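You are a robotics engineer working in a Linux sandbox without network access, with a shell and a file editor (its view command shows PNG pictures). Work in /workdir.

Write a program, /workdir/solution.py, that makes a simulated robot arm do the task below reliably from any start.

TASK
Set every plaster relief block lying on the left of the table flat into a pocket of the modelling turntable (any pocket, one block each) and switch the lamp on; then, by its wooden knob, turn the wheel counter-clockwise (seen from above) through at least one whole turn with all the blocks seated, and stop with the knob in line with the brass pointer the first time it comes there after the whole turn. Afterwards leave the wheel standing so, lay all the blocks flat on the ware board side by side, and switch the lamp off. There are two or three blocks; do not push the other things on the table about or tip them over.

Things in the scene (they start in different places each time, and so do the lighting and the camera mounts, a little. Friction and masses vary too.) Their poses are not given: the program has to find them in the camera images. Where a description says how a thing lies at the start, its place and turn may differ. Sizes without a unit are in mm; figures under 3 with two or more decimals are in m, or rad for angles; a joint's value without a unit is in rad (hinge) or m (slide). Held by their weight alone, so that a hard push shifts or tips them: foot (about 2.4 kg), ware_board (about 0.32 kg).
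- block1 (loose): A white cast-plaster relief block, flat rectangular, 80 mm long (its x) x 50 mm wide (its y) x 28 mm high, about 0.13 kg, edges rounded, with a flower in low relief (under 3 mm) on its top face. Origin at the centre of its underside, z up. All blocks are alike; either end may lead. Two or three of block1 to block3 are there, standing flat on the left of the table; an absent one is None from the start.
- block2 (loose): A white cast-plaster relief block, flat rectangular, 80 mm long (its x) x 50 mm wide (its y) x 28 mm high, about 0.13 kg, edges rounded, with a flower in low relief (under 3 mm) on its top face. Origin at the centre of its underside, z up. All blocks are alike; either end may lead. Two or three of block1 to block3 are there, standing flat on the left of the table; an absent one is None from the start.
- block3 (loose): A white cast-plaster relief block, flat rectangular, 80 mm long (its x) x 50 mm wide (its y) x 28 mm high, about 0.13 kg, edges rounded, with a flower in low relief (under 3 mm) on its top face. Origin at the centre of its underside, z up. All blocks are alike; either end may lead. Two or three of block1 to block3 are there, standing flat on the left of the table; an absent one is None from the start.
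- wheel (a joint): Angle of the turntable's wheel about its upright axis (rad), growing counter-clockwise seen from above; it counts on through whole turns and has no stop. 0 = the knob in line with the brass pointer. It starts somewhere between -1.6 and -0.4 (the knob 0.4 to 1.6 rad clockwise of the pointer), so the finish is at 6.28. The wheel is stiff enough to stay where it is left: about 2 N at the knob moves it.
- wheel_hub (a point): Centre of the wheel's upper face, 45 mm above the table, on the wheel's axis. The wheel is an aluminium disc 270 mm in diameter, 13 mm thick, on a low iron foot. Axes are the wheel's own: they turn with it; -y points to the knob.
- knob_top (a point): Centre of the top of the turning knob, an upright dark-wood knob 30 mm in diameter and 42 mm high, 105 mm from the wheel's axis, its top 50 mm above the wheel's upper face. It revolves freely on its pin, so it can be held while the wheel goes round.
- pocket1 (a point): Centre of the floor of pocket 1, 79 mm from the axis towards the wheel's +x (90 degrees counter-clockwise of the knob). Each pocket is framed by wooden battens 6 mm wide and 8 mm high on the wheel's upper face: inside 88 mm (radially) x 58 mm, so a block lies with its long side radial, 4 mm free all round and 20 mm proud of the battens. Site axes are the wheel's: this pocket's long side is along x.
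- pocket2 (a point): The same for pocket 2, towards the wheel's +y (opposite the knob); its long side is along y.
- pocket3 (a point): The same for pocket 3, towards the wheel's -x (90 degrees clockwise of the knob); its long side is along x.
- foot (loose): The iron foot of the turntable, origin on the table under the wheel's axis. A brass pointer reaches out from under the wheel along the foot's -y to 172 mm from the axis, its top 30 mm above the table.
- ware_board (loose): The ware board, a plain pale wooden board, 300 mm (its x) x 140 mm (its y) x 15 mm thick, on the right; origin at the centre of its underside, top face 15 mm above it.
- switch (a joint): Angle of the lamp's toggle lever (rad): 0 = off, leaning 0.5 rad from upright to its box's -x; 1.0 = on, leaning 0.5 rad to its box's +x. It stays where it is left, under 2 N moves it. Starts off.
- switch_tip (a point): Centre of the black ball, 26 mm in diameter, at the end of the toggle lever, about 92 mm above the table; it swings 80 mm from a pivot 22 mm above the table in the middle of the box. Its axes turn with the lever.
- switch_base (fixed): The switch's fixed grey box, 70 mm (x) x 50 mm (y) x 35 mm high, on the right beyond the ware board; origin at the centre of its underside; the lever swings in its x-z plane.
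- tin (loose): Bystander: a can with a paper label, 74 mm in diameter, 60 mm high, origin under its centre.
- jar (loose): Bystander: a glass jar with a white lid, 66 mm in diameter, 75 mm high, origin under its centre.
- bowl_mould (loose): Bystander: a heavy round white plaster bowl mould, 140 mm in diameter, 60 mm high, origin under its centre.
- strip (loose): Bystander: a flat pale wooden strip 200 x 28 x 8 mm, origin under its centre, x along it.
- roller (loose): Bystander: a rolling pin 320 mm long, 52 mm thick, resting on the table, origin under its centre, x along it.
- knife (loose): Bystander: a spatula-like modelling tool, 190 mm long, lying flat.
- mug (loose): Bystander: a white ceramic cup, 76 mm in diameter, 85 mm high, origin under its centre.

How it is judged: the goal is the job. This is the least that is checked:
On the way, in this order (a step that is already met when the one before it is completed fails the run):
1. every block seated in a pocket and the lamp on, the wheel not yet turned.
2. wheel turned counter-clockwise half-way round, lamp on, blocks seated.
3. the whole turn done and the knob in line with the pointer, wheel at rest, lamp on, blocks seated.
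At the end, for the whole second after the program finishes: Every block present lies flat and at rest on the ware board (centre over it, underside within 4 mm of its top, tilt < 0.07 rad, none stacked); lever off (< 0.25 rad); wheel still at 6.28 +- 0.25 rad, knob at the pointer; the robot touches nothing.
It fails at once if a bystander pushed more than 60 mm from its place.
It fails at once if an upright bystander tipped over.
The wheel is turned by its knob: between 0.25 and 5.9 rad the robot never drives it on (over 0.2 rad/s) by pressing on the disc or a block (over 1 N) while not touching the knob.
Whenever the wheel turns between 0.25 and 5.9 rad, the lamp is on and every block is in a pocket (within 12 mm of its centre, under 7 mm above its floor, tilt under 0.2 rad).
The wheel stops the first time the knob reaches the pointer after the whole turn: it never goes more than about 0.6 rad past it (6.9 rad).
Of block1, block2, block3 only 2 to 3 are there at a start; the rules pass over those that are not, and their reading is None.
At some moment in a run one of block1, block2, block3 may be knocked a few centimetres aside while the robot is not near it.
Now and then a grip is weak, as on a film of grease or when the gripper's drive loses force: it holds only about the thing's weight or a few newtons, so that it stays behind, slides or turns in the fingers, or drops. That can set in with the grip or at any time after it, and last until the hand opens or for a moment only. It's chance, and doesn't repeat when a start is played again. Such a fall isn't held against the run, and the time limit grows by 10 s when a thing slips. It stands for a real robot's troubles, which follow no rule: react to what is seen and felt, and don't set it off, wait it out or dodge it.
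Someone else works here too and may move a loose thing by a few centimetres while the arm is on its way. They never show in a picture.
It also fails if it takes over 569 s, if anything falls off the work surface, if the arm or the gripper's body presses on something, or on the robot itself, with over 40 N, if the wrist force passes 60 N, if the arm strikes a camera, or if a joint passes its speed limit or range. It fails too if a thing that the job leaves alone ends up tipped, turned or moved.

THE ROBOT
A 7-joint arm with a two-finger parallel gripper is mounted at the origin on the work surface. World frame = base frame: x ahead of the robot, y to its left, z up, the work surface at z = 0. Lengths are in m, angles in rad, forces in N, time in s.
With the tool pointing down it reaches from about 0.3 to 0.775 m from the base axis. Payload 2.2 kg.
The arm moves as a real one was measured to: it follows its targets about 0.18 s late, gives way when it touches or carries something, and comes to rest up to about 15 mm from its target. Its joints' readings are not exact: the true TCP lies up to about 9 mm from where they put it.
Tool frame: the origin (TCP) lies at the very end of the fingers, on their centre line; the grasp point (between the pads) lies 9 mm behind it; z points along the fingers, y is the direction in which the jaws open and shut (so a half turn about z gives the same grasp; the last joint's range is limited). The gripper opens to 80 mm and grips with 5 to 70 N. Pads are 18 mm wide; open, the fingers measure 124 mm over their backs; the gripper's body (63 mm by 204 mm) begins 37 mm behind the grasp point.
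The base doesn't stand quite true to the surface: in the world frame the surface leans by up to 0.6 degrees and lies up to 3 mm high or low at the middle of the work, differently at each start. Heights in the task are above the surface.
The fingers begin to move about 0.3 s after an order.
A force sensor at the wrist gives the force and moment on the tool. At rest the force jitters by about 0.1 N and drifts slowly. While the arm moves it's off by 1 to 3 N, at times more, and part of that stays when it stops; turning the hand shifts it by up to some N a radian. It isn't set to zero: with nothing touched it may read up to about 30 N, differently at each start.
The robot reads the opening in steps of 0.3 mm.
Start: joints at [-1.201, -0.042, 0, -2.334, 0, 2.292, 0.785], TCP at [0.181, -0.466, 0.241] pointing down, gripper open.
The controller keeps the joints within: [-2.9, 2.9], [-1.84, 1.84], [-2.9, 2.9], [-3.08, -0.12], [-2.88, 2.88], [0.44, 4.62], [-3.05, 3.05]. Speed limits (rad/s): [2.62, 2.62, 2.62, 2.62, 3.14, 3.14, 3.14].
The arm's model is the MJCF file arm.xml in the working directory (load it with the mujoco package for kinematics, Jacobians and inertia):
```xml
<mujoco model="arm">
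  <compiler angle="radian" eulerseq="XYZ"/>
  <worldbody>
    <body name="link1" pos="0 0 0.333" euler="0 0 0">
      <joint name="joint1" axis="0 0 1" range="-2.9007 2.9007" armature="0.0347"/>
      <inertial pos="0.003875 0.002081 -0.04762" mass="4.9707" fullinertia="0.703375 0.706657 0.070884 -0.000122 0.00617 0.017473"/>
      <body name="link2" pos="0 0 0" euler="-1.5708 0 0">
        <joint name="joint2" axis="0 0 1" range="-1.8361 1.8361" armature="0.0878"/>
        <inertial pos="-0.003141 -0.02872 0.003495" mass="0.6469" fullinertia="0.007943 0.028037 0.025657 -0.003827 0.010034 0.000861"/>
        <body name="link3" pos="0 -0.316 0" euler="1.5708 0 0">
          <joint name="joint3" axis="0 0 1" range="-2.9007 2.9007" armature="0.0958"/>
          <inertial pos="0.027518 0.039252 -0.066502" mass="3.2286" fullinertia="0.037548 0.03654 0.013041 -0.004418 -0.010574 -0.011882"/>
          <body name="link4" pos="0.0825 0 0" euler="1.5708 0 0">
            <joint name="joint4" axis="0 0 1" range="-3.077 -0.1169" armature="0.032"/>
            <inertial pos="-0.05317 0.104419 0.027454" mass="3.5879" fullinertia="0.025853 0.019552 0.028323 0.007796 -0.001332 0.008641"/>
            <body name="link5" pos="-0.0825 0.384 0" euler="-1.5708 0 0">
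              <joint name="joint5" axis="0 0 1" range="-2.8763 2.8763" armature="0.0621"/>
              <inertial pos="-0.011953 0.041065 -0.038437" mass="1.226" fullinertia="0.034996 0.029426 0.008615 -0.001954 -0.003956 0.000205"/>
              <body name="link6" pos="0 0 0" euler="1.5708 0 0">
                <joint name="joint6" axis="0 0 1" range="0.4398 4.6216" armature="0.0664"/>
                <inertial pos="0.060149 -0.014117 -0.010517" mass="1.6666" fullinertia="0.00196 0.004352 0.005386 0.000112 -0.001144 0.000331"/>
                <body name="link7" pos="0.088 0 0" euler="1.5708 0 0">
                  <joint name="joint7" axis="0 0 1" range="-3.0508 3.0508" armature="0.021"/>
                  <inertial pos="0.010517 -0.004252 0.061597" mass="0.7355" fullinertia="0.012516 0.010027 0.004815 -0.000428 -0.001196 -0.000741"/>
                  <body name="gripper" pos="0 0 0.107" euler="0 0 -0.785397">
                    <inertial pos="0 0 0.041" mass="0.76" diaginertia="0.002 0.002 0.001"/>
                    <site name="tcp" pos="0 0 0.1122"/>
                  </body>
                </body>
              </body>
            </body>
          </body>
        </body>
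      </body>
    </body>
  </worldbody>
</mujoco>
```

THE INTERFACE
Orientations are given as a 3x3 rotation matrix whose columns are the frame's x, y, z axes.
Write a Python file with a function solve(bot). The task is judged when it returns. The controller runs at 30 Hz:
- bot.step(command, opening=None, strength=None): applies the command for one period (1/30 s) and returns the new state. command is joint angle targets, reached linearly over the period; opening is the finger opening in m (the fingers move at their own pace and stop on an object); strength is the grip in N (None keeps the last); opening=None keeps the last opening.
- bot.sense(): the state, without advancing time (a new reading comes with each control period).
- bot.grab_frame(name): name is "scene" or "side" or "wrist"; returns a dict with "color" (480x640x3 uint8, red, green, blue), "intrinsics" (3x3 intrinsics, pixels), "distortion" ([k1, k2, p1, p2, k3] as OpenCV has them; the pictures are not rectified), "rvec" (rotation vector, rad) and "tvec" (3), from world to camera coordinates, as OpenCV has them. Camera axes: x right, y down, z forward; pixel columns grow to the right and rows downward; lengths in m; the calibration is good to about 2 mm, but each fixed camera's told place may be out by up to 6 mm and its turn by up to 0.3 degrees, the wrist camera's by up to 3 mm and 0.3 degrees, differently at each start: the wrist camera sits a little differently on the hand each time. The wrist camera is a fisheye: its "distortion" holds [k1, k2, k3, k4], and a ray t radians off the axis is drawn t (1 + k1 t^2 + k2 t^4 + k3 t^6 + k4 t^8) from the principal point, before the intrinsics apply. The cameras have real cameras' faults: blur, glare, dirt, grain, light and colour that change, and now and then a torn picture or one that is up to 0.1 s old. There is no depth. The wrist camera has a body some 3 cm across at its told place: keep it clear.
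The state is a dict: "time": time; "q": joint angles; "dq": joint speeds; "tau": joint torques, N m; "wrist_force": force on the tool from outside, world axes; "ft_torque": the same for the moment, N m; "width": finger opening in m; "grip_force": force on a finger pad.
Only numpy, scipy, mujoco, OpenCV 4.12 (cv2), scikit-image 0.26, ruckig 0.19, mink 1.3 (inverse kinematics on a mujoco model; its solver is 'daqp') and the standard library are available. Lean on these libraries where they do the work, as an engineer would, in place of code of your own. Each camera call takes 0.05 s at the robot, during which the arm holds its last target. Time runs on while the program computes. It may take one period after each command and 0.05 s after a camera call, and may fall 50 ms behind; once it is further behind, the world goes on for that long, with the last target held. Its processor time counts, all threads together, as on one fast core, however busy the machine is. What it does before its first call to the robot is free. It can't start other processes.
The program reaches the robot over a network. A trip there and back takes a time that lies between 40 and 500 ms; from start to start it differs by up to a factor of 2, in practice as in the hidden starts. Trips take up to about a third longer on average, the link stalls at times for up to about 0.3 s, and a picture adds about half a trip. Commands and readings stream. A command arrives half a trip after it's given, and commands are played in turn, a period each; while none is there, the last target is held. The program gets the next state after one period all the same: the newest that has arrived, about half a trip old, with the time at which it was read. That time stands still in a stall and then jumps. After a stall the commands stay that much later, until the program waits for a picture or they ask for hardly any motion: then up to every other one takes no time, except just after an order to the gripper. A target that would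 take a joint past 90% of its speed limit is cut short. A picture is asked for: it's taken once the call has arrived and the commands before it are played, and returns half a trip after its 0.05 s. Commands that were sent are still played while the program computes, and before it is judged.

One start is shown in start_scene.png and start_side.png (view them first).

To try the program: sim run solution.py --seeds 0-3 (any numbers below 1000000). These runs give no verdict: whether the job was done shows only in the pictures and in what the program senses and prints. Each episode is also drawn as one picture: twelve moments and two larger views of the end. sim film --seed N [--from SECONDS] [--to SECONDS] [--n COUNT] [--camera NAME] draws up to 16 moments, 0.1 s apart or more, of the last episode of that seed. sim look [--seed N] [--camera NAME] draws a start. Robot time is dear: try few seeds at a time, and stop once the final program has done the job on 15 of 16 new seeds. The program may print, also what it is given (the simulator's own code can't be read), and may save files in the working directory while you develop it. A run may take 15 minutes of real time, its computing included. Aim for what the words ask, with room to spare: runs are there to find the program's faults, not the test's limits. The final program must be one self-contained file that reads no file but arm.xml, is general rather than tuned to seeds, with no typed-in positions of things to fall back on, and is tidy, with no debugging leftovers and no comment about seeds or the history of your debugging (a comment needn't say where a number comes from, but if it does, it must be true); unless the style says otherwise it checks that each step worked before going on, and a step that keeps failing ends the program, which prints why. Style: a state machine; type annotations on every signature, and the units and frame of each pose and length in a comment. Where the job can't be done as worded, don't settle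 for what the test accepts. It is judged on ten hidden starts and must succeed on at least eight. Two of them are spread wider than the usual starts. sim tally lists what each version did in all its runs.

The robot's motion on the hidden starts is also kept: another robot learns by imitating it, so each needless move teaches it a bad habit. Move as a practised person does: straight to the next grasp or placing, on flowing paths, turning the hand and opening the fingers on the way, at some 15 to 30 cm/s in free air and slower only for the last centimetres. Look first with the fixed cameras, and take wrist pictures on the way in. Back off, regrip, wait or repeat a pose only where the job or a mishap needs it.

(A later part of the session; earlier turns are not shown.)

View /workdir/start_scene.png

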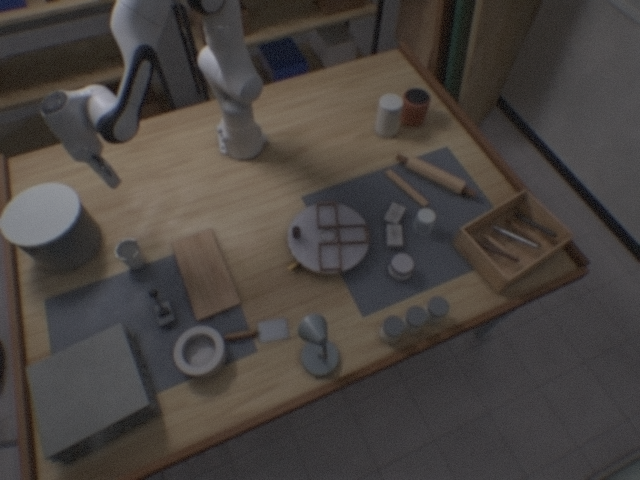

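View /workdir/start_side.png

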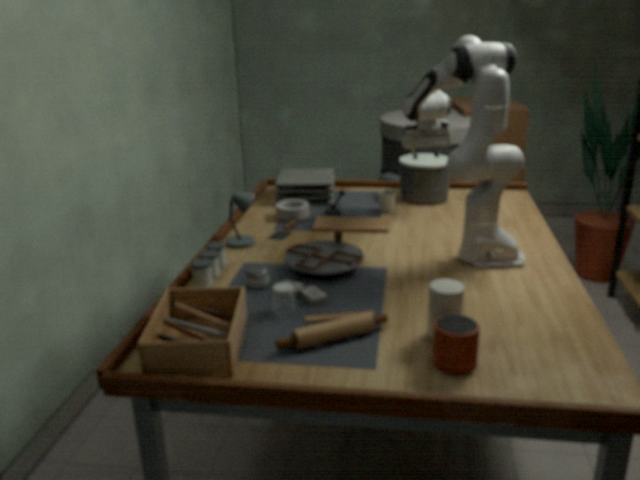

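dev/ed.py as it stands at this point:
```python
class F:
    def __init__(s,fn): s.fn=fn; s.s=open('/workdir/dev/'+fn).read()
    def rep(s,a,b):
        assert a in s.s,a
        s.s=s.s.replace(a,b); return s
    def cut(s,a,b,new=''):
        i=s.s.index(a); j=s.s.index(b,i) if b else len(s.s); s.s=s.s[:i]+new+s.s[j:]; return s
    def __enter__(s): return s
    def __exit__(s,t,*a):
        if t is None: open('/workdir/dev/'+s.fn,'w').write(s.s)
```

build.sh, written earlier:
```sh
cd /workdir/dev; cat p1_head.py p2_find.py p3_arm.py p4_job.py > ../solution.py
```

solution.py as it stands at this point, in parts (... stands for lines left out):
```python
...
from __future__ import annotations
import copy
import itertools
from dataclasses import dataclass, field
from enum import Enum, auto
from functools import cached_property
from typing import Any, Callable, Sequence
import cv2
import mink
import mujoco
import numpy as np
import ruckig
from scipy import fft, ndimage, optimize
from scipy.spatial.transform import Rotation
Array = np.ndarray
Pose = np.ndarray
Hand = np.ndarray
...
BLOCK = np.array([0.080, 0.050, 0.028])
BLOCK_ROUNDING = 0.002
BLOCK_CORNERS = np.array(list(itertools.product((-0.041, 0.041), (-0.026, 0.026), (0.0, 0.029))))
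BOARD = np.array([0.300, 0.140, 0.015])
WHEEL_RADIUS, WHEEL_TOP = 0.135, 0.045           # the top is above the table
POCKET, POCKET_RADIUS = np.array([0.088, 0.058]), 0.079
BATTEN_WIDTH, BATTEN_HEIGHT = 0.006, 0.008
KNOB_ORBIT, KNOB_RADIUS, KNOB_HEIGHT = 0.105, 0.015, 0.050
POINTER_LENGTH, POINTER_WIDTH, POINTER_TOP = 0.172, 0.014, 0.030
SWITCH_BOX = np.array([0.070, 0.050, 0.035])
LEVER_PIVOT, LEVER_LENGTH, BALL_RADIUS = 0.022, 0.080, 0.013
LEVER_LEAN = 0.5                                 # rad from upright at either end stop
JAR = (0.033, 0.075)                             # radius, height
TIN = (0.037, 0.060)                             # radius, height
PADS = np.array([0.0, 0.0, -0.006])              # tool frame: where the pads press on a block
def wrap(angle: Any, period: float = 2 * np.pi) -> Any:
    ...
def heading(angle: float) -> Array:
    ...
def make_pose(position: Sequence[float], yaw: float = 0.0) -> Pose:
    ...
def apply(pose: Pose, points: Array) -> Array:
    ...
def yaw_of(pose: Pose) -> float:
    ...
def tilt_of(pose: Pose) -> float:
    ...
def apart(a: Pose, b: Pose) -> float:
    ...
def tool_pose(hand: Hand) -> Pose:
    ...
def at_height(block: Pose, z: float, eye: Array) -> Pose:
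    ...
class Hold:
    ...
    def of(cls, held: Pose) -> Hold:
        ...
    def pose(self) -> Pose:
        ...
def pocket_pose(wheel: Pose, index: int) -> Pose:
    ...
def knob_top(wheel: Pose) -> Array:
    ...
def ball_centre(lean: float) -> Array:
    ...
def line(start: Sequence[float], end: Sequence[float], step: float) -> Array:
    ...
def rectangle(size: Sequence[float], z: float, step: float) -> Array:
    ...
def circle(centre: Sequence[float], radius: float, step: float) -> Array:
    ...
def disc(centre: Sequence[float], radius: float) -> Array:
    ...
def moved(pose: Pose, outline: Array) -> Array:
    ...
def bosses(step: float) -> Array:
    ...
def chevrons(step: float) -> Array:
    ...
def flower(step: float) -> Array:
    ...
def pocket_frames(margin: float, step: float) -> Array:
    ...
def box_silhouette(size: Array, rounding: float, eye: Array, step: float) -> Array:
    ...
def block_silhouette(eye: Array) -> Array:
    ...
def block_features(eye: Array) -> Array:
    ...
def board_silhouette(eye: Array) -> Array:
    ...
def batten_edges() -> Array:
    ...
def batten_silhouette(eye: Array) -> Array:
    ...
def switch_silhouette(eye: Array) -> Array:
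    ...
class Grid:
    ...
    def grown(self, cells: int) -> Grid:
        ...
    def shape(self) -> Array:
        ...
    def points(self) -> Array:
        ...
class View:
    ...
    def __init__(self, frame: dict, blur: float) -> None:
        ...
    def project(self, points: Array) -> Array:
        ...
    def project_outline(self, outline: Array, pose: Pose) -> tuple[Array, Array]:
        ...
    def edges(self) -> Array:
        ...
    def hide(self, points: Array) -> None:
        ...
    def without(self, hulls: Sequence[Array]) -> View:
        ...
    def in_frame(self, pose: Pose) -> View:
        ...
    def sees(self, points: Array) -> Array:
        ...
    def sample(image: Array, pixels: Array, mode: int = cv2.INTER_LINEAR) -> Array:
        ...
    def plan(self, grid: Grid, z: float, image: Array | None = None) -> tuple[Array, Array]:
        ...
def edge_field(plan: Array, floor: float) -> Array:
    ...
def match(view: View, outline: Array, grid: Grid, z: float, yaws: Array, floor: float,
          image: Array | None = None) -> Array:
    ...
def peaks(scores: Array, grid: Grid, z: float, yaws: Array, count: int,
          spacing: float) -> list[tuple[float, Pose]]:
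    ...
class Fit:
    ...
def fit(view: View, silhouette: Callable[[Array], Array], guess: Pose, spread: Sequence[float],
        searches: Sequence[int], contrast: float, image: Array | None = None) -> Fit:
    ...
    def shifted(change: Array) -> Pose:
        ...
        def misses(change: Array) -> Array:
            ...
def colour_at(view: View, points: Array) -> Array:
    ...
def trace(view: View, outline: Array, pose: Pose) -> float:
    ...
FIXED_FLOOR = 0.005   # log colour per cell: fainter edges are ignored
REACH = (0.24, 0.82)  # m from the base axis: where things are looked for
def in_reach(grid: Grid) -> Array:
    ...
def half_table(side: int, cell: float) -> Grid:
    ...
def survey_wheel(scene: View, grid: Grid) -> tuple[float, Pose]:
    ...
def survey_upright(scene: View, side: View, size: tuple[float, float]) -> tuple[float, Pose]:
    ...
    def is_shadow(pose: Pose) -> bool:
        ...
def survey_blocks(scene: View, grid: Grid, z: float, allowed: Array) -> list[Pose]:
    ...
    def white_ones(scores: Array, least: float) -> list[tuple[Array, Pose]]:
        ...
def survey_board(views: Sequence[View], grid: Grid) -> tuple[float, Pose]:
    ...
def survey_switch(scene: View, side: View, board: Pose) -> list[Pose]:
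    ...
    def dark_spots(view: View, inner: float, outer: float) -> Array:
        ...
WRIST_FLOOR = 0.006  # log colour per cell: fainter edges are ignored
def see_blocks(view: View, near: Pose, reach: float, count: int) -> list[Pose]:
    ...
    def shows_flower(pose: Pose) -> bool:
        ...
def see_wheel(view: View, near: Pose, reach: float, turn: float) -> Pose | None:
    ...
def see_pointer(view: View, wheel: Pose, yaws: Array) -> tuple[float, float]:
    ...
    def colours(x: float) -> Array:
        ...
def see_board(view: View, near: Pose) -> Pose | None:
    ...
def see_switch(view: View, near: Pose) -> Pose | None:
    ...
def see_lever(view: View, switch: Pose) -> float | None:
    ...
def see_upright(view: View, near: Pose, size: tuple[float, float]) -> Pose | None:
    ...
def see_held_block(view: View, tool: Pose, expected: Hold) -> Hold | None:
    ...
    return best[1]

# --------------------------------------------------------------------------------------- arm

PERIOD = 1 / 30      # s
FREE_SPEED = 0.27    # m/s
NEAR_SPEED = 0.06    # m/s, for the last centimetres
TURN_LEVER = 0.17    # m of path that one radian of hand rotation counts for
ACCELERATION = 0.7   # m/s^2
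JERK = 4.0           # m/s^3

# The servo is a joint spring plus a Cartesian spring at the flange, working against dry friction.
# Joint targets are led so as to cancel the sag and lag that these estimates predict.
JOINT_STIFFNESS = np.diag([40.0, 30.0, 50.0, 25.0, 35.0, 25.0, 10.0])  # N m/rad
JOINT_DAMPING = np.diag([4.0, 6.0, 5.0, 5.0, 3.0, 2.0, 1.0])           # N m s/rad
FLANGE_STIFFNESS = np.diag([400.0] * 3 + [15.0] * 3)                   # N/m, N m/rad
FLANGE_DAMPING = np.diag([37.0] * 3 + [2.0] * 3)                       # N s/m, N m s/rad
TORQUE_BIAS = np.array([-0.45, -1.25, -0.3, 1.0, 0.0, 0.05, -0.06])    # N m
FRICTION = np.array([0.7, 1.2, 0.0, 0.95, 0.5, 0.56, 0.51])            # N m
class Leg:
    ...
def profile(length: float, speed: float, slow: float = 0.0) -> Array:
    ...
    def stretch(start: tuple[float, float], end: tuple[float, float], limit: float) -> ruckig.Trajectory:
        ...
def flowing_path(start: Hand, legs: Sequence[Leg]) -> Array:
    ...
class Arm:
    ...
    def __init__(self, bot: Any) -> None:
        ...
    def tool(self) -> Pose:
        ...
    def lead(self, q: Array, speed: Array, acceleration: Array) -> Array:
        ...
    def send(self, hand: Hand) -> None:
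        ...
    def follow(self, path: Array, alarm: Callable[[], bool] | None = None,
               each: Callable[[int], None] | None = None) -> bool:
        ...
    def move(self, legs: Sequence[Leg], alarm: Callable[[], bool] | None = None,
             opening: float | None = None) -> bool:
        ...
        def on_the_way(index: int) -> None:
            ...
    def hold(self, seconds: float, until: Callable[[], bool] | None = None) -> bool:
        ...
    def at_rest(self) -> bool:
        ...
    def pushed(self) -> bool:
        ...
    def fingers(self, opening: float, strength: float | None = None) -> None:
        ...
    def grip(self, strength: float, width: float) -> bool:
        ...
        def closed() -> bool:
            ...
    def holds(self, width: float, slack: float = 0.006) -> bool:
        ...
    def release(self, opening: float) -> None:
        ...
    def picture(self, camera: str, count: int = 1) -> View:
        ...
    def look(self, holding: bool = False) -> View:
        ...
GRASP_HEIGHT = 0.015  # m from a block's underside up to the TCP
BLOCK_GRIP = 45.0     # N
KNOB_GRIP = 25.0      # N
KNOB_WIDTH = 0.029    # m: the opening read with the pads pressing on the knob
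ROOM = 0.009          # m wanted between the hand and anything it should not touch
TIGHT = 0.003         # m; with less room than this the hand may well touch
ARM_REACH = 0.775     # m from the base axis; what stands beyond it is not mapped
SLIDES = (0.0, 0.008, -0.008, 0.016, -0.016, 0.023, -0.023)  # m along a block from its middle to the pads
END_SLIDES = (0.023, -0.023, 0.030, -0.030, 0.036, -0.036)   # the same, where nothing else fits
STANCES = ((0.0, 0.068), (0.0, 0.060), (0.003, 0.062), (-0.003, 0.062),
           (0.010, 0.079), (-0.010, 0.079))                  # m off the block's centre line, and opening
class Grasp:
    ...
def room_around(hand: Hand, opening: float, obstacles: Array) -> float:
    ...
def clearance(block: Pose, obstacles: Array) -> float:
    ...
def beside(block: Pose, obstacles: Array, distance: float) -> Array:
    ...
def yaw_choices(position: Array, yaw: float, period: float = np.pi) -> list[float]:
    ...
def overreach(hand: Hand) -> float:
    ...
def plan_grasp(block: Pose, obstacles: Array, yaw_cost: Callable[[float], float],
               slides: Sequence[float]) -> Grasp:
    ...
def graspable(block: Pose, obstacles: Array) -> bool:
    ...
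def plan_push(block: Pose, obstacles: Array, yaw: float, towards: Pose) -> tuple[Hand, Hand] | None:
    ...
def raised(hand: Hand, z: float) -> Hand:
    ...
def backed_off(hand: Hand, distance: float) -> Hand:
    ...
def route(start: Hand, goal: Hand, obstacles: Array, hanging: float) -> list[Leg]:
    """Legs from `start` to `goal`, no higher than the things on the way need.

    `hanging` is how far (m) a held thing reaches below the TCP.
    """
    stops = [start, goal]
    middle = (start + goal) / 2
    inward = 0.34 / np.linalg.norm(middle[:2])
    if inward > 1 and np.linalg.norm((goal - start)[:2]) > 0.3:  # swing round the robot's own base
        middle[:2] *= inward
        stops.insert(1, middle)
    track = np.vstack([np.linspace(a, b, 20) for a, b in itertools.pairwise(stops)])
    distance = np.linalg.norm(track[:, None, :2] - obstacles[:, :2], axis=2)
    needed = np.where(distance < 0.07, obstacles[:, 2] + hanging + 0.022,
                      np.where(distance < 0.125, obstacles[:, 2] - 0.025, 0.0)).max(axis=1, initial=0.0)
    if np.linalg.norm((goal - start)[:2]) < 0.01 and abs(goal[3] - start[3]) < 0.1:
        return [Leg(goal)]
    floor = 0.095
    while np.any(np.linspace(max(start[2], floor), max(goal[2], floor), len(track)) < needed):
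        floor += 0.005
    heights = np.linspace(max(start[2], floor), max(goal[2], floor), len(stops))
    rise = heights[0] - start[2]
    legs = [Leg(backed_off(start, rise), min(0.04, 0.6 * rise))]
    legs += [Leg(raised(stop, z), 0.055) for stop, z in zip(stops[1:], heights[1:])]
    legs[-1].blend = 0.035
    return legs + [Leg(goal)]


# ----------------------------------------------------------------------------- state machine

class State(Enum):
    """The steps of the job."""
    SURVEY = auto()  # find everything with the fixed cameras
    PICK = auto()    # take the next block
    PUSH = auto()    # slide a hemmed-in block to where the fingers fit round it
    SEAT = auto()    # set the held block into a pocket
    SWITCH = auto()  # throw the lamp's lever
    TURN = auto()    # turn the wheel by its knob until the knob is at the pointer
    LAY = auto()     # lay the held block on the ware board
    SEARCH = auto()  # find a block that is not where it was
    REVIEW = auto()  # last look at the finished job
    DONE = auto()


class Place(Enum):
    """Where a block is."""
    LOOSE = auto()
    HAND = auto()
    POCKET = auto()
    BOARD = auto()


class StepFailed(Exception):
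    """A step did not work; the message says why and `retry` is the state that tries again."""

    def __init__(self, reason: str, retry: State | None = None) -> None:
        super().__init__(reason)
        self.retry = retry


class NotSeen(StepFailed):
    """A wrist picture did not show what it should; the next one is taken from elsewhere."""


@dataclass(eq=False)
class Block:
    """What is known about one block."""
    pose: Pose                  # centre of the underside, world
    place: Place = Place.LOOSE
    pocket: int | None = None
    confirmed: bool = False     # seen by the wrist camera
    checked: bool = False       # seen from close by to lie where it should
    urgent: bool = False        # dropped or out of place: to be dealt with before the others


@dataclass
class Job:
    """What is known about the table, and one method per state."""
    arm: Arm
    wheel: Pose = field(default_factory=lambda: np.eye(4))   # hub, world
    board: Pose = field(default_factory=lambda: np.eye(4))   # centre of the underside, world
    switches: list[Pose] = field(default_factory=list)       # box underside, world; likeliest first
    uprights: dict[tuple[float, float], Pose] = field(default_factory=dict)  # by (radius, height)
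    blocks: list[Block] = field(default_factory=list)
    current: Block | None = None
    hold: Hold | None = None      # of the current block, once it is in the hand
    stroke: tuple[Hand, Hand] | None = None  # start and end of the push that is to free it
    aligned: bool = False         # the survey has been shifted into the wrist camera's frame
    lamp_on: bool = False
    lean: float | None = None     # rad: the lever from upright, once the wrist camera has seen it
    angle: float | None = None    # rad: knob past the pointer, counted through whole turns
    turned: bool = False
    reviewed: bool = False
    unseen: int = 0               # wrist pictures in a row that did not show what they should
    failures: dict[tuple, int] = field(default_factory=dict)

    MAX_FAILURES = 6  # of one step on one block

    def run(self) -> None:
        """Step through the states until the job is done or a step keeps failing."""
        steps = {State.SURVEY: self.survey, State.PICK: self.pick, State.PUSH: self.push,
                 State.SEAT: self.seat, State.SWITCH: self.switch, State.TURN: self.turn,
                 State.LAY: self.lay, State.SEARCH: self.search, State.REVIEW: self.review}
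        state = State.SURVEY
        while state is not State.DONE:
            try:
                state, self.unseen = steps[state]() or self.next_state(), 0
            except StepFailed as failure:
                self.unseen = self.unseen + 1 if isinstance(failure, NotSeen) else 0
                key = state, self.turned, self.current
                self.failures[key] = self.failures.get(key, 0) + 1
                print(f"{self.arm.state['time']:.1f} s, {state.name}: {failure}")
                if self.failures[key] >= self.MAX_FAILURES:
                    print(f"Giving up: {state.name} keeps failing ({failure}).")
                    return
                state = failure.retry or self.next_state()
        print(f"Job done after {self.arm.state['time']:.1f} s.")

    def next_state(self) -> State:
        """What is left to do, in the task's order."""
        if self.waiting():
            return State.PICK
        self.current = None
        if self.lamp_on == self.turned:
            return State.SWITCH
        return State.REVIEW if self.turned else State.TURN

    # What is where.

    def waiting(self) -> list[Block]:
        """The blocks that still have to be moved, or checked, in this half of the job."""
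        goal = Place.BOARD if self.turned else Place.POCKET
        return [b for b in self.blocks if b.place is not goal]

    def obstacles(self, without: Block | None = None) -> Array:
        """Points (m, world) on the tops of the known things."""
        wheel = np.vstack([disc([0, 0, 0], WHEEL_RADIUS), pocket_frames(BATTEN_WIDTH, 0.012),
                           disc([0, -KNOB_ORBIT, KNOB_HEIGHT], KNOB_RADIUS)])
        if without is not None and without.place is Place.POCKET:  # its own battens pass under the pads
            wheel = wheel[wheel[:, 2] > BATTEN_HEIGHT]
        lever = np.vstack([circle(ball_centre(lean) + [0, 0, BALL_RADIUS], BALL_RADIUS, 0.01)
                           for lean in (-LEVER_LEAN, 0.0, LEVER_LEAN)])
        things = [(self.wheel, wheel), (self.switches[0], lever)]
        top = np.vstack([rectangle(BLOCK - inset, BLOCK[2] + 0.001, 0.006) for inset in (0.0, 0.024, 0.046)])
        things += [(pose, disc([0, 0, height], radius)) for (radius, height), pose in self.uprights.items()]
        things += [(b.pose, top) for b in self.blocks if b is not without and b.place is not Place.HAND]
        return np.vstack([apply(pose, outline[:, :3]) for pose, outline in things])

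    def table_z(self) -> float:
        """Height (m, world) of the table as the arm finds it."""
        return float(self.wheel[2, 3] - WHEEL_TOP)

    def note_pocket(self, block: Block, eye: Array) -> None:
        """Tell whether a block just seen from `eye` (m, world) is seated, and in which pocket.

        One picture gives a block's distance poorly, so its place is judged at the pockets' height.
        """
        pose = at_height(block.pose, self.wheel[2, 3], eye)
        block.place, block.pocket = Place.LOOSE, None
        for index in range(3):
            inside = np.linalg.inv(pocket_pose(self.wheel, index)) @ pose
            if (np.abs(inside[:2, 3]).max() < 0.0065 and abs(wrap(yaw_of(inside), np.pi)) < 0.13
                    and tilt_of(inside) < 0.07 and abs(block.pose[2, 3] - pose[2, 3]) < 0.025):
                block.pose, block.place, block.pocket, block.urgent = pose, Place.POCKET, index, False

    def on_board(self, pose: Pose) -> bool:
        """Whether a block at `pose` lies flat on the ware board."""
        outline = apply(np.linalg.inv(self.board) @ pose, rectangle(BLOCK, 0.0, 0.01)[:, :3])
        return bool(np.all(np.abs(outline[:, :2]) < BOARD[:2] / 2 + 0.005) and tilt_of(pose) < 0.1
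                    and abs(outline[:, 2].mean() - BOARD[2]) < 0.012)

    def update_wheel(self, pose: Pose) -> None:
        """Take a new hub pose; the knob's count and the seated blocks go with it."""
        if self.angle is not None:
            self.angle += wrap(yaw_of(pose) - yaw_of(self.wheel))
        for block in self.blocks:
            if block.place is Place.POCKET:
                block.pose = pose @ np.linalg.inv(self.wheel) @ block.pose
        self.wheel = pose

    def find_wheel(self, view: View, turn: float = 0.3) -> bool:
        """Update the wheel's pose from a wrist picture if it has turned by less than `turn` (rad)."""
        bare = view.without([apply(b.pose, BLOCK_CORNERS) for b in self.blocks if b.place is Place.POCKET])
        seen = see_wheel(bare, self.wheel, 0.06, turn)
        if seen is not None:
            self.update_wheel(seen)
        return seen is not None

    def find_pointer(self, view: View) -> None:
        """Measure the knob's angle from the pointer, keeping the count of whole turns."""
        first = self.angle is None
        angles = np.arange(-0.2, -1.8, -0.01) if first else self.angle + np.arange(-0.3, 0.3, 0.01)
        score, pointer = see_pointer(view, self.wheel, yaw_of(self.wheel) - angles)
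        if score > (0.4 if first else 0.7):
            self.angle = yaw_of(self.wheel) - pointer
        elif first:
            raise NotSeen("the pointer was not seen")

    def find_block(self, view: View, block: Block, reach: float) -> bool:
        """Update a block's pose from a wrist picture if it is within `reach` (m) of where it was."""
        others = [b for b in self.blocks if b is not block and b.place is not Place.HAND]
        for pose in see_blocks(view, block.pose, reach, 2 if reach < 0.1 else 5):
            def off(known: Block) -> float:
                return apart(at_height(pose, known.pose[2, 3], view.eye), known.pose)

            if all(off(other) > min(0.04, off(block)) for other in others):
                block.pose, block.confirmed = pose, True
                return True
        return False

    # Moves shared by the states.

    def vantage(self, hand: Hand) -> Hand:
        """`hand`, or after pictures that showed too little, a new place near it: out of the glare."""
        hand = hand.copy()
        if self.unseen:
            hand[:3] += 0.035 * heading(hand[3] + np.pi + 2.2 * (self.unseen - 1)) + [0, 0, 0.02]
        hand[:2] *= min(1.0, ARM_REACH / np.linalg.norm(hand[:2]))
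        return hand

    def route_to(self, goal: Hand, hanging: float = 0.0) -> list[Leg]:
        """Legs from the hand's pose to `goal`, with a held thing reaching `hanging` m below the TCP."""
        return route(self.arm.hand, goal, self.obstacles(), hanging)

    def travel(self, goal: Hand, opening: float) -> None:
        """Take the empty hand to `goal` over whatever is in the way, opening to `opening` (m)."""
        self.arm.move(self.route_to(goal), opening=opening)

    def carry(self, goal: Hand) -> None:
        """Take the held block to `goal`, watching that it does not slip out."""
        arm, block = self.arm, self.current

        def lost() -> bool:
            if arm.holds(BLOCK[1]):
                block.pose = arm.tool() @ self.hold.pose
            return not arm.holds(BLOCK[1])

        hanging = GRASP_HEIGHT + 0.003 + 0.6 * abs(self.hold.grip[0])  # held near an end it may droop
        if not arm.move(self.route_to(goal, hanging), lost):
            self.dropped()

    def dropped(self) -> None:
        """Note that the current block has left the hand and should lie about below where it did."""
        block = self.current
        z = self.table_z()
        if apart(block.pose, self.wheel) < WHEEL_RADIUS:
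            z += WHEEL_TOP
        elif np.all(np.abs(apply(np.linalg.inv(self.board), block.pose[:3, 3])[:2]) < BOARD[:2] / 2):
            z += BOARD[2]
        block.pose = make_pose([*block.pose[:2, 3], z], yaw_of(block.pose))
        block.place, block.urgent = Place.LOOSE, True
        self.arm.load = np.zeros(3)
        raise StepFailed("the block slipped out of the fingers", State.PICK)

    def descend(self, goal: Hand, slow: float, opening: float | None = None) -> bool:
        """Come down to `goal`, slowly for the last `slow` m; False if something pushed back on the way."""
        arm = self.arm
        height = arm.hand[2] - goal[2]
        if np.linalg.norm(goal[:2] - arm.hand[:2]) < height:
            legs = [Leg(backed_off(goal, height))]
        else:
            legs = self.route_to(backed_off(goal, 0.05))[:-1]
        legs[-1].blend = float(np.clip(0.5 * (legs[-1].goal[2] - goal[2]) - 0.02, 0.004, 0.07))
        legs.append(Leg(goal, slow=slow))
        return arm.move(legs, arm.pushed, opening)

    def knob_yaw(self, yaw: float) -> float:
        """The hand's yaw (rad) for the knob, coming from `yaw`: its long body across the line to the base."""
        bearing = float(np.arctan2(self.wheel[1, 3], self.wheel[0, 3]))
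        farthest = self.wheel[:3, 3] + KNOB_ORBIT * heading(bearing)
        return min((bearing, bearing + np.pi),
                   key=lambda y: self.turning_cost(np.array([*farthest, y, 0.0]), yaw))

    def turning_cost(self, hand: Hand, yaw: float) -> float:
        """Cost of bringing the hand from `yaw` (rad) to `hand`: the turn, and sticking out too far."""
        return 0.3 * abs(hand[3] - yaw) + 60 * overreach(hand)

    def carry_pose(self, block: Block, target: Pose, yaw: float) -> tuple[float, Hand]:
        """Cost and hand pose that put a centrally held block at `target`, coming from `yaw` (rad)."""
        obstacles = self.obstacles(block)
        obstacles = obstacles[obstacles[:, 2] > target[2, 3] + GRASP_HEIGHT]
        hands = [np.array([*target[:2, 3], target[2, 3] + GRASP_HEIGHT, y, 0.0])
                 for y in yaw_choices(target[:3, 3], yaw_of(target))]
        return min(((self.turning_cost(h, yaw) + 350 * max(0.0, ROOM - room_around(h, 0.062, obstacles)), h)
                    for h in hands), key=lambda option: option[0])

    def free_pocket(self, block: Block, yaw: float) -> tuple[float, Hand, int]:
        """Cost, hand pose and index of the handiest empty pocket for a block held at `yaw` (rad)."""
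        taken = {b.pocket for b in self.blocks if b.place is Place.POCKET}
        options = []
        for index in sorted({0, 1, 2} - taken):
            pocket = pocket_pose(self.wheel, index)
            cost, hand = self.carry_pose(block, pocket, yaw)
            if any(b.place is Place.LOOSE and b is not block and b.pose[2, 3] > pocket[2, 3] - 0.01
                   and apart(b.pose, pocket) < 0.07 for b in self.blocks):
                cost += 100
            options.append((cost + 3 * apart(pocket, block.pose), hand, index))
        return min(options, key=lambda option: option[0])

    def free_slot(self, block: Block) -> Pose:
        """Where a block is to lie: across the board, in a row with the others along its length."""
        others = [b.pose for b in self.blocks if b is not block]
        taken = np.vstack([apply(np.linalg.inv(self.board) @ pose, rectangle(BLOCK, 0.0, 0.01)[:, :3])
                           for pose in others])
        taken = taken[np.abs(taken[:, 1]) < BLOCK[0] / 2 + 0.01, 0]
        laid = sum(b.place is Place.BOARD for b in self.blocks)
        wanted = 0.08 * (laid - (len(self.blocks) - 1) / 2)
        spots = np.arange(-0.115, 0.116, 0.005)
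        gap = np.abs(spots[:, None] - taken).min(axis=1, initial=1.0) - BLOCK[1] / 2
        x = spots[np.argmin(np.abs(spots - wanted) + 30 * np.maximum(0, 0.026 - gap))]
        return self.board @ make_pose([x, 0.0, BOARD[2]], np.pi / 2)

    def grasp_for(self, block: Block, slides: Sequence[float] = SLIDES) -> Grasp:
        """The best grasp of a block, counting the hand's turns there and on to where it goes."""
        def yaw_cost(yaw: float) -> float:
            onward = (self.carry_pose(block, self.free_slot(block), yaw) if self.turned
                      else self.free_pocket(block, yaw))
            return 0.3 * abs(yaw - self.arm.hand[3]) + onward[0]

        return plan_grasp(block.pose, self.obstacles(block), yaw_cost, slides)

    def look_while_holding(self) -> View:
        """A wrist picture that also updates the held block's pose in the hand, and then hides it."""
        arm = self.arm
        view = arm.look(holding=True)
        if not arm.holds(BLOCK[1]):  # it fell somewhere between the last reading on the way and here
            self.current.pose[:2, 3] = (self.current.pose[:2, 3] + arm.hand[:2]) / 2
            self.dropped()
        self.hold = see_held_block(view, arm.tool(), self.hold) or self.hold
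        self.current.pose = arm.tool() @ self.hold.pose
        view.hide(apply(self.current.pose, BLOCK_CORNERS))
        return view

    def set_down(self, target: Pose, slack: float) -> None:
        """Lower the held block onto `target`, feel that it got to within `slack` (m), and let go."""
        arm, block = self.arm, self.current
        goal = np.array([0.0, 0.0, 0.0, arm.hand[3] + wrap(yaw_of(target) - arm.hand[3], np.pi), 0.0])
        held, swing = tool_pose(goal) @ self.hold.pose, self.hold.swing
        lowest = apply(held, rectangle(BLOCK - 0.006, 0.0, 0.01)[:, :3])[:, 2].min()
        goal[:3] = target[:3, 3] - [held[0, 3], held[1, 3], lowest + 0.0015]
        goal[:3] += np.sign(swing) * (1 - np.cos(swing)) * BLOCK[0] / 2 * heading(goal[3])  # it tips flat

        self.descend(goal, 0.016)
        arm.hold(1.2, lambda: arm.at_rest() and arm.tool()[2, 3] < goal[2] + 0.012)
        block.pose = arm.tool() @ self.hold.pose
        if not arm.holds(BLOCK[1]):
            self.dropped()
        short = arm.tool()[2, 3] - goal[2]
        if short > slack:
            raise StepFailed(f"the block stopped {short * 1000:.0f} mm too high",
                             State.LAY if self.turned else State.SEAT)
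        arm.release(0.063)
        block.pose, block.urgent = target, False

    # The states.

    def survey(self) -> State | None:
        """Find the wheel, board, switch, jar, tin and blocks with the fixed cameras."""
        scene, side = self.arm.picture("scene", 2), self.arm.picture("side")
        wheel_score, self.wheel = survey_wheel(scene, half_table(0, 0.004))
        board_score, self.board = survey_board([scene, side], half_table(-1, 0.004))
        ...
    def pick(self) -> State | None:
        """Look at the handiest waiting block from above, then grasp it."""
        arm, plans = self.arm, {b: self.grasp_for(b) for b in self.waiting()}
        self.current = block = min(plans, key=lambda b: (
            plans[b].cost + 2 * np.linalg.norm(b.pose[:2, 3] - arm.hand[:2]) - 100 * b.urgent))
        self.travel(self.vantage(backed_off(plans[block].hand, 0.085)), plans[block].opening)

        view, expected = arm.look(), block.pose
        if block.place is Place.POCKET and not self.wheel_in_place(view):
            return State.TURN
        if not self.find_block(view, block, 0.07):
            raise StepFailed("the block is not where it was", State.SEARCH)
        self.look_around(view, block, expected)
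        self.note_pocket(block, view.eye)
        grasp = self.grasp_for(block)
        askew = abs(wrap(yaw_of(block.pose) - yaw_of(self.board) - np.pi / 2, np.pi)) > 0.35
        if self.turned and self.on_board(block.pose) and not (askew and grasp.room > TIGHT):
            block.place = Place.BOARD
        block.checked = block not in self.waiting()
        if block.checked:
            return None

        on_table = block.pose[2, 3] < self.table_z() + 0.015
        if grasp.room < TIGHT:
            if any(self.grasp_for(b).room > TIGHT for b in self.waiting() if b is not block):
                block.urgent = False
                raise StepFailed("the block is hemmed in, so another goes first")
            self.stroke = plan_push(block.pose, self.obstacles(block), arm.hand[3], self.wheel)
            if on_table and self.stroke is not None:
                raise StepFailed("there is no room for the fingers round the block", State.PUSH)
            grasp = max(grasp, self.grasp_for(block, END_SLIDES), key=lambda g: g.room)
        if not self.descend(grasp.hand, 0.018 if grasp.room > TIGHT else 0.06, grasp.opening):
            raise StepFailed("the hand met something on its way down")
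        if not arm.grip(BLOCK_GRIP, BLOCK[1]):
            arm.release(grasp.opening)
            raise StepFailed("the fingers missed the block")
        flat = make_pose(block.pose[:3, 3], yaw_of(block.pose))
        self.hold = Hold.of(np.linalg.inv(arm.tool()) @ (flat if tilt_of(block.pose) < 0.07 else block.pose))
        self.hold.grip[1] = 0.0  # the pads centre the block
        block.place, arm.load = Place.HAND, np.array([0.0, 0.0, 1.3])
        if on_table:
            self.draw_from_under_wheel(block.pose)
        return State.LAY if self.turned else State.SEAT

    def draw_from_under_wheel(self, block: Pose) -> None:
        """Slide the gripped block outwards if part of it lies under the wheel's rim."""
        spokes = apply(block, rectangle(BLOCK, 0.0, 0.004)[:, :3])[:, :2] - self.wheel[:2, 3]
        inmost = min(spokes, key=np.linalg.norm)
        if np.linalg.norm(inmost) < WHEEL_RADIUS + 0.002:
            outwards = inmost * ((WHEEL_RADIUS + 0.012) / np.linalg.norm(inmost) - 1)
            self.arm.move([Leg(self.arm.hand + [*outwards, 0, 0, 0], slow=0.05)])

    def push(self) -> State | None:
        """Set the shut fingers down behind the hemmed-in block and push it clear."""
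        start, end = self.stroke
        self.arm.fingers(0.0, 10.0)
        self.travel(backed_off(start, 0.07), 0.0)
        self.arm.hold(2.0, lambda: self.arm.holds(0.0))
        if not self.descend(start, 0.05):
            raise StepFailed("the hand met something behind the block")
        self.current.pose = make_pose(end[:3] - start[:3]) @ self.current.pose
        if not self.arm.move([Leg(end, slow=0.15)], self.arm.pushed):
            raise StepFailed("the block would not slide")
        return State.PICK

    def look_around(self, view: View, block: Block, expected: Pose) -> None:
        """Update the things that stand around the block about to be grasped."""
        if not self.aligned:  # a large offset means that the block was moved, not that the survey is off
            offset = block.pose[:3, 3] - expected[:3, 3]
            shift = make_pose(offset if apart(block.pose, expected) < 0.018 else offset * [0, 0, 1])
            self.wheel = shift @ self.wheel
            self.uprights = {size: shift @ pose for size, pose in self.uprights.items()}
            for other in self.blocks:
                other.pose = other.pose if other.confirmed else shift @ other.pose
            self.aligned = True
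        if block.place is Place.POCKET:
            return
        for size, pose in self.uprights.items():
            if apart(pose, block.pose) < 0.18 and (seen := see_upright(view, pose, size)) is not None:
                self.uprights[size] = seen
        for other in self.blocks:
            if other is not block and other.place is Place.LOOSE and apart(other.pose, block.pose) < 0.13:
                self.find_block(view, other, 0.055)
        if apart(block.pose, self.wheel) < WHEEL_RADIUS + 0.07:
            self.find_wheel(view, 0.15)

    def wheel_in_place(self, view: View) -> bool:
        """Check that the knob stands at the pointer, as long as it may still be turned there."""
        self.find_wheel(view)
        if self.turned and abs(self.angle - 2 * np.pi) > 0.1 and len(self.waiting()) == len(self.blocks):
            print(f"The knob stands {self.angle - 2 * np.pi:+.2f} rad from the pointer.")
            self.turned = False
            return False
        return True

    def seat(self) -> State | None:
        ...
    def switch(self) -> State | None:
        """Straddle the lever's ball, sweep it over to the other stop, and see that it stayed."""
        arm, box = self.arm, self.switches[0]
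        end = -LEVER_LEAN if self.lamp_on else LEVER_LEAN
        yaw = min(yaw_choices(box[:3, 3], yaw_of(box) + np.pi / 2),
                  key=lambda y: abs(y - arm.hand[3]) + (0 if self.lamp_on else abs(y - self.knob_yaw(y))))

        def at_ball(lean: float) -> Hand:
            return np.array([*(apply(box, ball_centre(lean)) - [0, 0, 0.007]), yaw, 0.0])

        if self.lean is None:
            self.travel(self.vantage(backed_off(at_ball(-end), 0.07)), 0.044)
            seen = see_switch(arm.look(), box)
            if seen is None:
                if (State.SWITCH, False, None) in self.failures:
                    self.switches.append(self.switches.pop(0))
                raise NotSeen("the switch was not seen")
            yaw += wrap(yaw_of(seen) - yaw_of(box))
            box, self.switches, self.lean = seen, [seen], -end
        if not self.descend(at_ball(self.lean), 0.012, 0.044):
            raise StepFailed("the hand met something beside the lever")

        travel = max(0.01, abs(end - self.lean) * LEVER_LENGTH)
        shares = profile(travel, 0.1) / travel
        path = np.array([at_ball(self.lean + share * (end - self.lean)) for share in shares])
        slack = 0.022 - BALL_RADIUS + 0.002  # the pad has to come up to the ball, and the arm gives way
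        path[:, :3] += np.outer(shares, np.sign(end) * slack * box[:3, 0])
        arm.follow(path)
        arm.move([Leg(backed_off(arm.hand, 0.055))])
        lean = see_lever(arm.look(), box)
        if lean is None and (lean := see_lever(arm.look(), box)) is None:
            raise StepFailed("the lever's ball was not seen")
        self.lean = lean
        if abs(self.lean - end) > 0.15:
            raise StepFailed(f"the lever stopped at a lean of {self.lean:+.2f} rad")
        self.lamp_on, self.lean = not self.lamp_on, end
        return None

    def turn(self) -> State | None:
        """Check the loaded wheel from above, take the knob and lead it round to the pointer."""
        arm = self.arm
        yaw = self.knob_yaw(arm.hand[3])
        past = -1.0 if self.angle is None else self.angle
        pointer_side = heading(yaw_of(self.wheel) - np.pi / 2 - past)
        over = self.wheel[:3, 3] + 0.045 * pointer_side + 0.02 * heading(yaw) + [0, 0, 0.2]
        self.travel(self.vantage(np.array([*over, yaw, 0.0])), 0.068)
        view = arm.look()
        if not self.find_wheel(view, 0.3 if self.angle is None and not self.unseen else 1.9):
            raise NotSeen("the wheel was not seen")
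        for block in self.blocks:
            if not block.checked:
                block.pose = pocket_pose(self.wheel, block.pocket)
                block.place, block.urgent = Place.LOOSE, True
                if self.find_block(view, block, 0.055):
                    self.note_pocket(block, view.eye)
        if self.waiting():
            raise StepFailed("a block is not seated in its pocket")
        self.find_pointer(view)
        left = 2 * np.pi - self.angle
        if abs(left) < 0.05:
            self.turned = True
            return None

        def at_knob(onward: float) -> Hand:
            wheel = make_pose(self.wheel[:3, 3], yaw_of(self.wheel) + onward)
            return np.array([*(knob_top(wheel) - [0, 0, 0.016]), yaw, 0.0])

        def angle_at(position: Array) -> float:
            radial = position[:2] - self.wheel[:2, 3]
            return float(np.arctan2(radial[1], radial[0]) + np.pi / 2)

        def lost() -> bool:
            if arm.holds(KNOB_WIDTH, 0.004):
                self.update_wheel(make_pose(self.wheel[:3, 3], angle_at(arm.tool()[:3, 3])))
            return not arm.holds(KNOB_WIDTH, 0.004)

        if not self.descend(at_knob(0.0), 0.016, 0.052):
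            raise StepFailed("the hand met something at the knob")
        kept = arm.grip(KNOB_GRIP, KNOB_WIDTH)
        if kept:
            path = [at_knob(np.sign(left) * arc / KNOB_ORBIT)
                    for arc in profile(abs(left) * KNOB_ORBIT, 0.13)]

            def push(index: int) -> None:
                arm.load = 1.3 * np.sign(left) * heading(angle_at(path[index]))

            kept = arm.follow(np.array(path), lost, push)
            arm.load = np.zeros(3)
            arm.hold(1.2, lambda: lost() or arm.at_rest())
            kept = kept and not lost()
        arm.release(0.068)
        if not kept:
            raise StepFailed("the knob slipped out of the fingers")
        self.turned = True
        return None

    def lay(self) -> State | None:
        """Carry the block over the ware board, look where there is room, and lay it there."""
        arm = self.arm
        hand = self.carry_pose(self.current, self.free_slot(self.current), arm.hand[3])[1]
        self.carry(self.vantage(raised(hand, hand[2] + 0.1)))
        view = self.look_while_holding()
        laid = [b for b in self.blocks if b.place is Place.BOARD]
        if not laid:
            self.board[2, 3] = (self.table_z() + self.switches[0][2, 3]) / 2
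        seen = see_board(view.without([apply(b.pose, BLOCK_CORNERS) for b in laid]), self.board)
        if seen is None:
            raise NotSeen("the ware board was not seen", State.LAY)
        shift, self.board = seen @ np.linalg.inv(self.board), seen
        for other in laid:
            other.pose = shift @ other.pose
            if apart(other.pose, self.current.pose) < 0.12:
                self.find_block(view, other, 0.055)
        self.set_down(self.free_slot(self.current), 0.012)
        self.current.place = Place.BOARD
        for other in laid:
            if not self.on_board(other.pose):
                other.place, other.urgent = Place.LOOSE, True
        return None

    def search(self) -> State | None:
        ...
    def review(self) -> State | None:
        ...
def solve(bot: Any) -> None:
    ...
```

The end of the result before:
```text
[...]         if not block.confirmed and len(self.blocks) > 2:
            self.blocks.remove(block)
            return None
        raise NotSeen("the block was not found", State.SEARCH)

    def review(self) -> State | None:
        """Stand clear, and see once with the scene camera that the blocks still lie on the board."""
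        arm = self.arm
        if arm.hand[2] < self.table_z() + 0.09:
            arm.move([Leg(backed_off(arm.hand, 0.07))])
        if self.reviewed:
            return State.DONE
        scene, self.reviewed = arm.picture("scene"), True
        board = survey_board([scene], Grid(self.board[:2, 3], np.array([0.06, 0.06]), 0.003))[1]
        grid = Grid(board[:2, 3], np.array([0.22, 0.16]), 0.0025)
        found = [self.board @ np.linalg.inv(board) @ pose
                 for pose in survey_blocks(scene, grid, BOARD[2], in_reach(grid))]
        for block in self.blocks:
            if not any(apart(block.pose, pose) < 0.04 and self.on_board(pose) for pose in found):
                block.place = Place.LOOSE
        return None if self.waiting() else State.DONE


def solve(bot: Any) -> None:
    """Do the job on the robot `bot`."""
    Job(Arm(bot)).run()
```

```bash
cd /workdir/dev; cat > e9.py <<'EOF'
from ed import F
with F('p4_job.py') as f:
    f.cut('        others = [b for b in self.blocks if b is not block and b.place is not Place.HAND]\n        for pose in see_blocks','                block.pose, block.confirmed','''        def off(pose: Pose, known: Block) -> float:
            return apart(at_height(pose, known.pose[2, 3], view.eye), known.pose)

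        others = [b for b in self.blocks if b is not block and b.place is not Place.HAND]
        for pose in see_blocks(view, block.pose, reach, 2 if reach < 0.1 else 5):
            if all(off(pose, other) > min(0.04, off(pose, block)) for other in others):
''')
    f.cut('    hold: Hold | None','    MAX_FAILURES','''    hold: Hold | None = None                 # of the current block, once it is in the hand
    stroke: tuple[Hand, Hand] | None = None  # start and end of the push that is to free it
    aligned: bool = False       # the survey has been shifted into the wrist camera's frame
    lamp_on: bool = False
    lean: float | None = None   # rad: the lever from upright, once the wrist camera has seen it
    angle: float | None = None  # rad: knob past the pointer, counted through whole turns
    turned: bool = False
    corrected: bool = False     # the knob has been sent back to the pointer after the turn
    reviewed: bool = False
    unseen: int = 0             # wrist pictures in a row that did not show what they should
    failures: dict[tuple, int] = field(default_factory=dict)  # by state, half of the job and block

''')
    # pick
    look=f.s[f.s.index('    def look_around('):f.s.index('    def wheel_in_place(')]
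    f.cut('    def look_around(','    def seat(')
    f.rep('''    # Moves shared by the states.
''',look+'''    def check_seats(self, view: View) -> None:
        """Mark the blocks that a wrist picture of the whole wheel does not show seated."""
        for block in self.blocks:
            if not block.checked:
                block.pose = pocket_pose(self.wheel, block.pocket)
                block.place, block.urgent = Place.LOOSE, True
                if self.find_block(view, block, 0.055):
                    self.note_pocket(block, view.eye)

    def check_knob(self) -> None:
        """Take up the turn again, once, if the knob is off the pointer before unloading starts."""
        loaded = all(b.place is Place.POCKET for b in self.blocks)
        if self.turned and loaded and not self.corrected and abs(self.angle - 2 * np.pi) > 0.1:
            self.turned, self.corrected = False, True
            raise StepFailed(f"the knob stands {self.angle - 2 * np.pi:+.2f} rad from the pointer")

    # Moves, and the choices behind them.
''')
    f.rep('''        if block.place is Place.POCKET and not self.wheel_in_place(view):
            return State.TURN
''','''        if block.place is Place.POCKET and self.find_wheel(view):
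            self.check_knob()
''')
    take=f.s[f.s.index('        if not self.descend(grasp.hand'):f.s.index('        if on_table:\n')]
    f.rep(take,'        self.take(block, grasp)\n')
    draw=f.s[f.s.index('    def draw_from_under_wheel('):f.s.index('    def push(self)')]
    f.rep(draw,'')
    f.rep('    def look_while_holding(','''    def take(self, block: Block, grasp: Grasp) -> None:
        """Come down round a block and grip it."""
        arm = self.arm
'''+take+'\n'+draw+'    def look_while_holding(')
    # turn
    f.cut('''        for block in self.blocks:
            if not block.checked:
                block.pose = pocket_pose(self.wheel, block.pocket)
                block.place, block.urgent = Place.LOOSE, True
                if self.find_block(view, block, 0.055):
                    self.note_pocket(block, view.eye)
        if self.waiting():''','    def lay(','''        self.check_seats(view)
        if self.waiting():
            raise StepFailed("a block is not seated in its pocket")
        self.find_pointer(view)
        if abs(2 * np.pi - self.angle) > 0.05:
            self.lead_knob(2 * np.pi - self.angle, yaw)
        self.turned = True
        return None

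''')
    f.rep('''    # The states.
''','''    def lead_knob(self, turn: float, yaw: float) -> None:
        """Grip the knob with the hand at `yaw` (rad), lead it round by `turn` (rad) and let go."""
        arm, sense = self.arm, np.sign(turn)
        hub, start = self.wheel[:3, 3].copy(), yaw_of(self.wheel)  # m and rad, world
        wheel_yaws = start + sense * profile(abs(turn) * KNOB_ORBIT, KNOB_SPEED) / KNOB_ORBIT
        path = np.array([[*(knob_top(make_pose(hub, y)) - [0, 0, 0.016]), yaw, 0.0] for y in wheel_yaws])

        def lost() -> bool:
            if arm.holds(KNOB_WIDTH, 0.004):
                x, y, _ = arm.tool()[:3, 3] - hub
                self.update_wheel(make_pose(hub, np.arctan2(y, x) + np.pi / 2))
            return not arm.holds(KNOB_WIDTH, 0.004)

        def drive(index: int) -> None:
            arm.load = 1.3 * sense * heading(wheel_yaws[index])

        if not self.descend(path[0], 0.016, 0.052):
            raise StepFailed("the hand met something at the knob")
        kept = arm.grip(KNOB_GRIP, KNOB_WIDTH) and arm.follow(path, lost, drive)
        arm.load = np.zeros(3)
        if kept:
            arm.hold(1.2, lambda: lost() or arm.at_rest())
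            kept = not lost()
        arm.release(0.068)
        if not kept:
            raise StepFailed("the knob slipped out of the fingers")

    # The states.
''')
    f.rep('''        if lean is None and (lean := see_lever(arm.look(), box)) is None:
            raise StepFailed("the lever's ball was not seen")
''','''        if lean is None:
            arm.move([Leg(arm.hand + [*(-0.03 * heading(yaw)[:2]), 0.02, 0.0, 0.0])])
            lean = see_lever(arm.look(), box)
        if lean is None:
            raise StepFailed("the lever's ball was not seen")
''')
    f.rep('''            if apart(other.pose, self.current.pose) < 0.12:
                self.find_block(view, other, 0.055)
''','''            if apart(other.pose, self.current.pose) < 0.12 and self.find_block(view, other, 0.055):
                other.pose = at_height(other.pose, self.board[2, 3] + BOARD[2], view.eye)
''')
    f.rep('''        self.arm.fingers(0.0, 10.0)
        self.travel(backed_off(start, 0.07), 0.0)
''','''        self.travel(backed_off(start, 0.07), 0.0)
''')
with F('p3_arm.py') as f:
    f.rep('''TURN_LEVER =''','''KNOB_SPEED = 0.13    # m/s, round the wheel
TURN_LEVER =''')
EOF
python e9.py; sh build.sh; python -m pyflakes ../solution.py; awk 'length>110{print FILENAME": "FNR": "length}' p?_*.py; python - <<'EOF'
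import ast,re
src=open('/workdir/solution.py').read(); t=ast.parse(src)
for n in ast.walk(t):
    if isinstance(n,ast.FunctionDef):
        if n.returns is None or any(a.annotation is None and a.arg not in('self','cls') for a in n.args.args): print('untyped',n.name)
        if len(re.findall(r'\b%s\b'%n.name,src))<2 and n.name not in('solve','__init__'): print('unused',n.name)
for n in t.body:
    if isinstance(n,ast.Assign):
        for x in ast.walk(n.targets[0]):
            if isinstance(x,ast.Name) and len(re.findall(r'\b%s\b'%x.id,src))<2: print('unused',x.id)
EOF
cd ..; sim run solution.py --seeds 200-203
```

```text
seed 200: ran (81.73 s, 2.48 s of it while the program computed)
  peaks (forces smoothed over 0.04 s; joint_speed as a share of its limit): {'wrist_N': 9.38, 'joint_speed': 0.64}
  printed:
    Job done after 80.0 s.
seed 201: ran (84.78 s, 2.24 s of it while the program computed)
  peaks (forces smoothed over 0.04 s; joint_speed as a share of its limit): {'wrist_N': 9.55, 'joint_speed': 0.46}; upsets: ['block3 knocked at 17.9 s']
  printed:
    22.7 s, SEAT: the block slipped out of the fingers
    Job done after 83.1 s.
seed 202: ran (81.35 s, 2.08 s of it while the program computed)
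  peaks (forces smoothed over 0.04 s; joint_speed as a share of its limit): {'wrist_N': 12.17, 'joint_speed': 0.54}; upsets: ['block1 knocked at 36.0 s']
  printed:
    52.6 s, LAY: the block slipped out of the fingers
    Job done after 79.7 s.
seed 203: ran (106.51 s, 2.74 s of it while the program computed)
  peaks (forces smoothed over 0.04 s; joint_speed as a share of its limit): {'wrist_N': 13.05, 'joint_speed': 0.46}; upsets: ['block1 was moved 23 mm at 7.2 s', 'block3 knocked at 28.7 s']
  printed:
    Job done after 104.9 s.
seed 200 drawn, picture: /workdir/pics/film_60_200.png
seed 201 drawn, picture: /workdir/pics/film_60_201.png
seed 202 drawn, picture: /workdir/pics/film_60_202.png
seed 203 drawn, picture: /workdir/pics/film_60_203.png
4 run
```

View /workdir/pics/film_60_203.png

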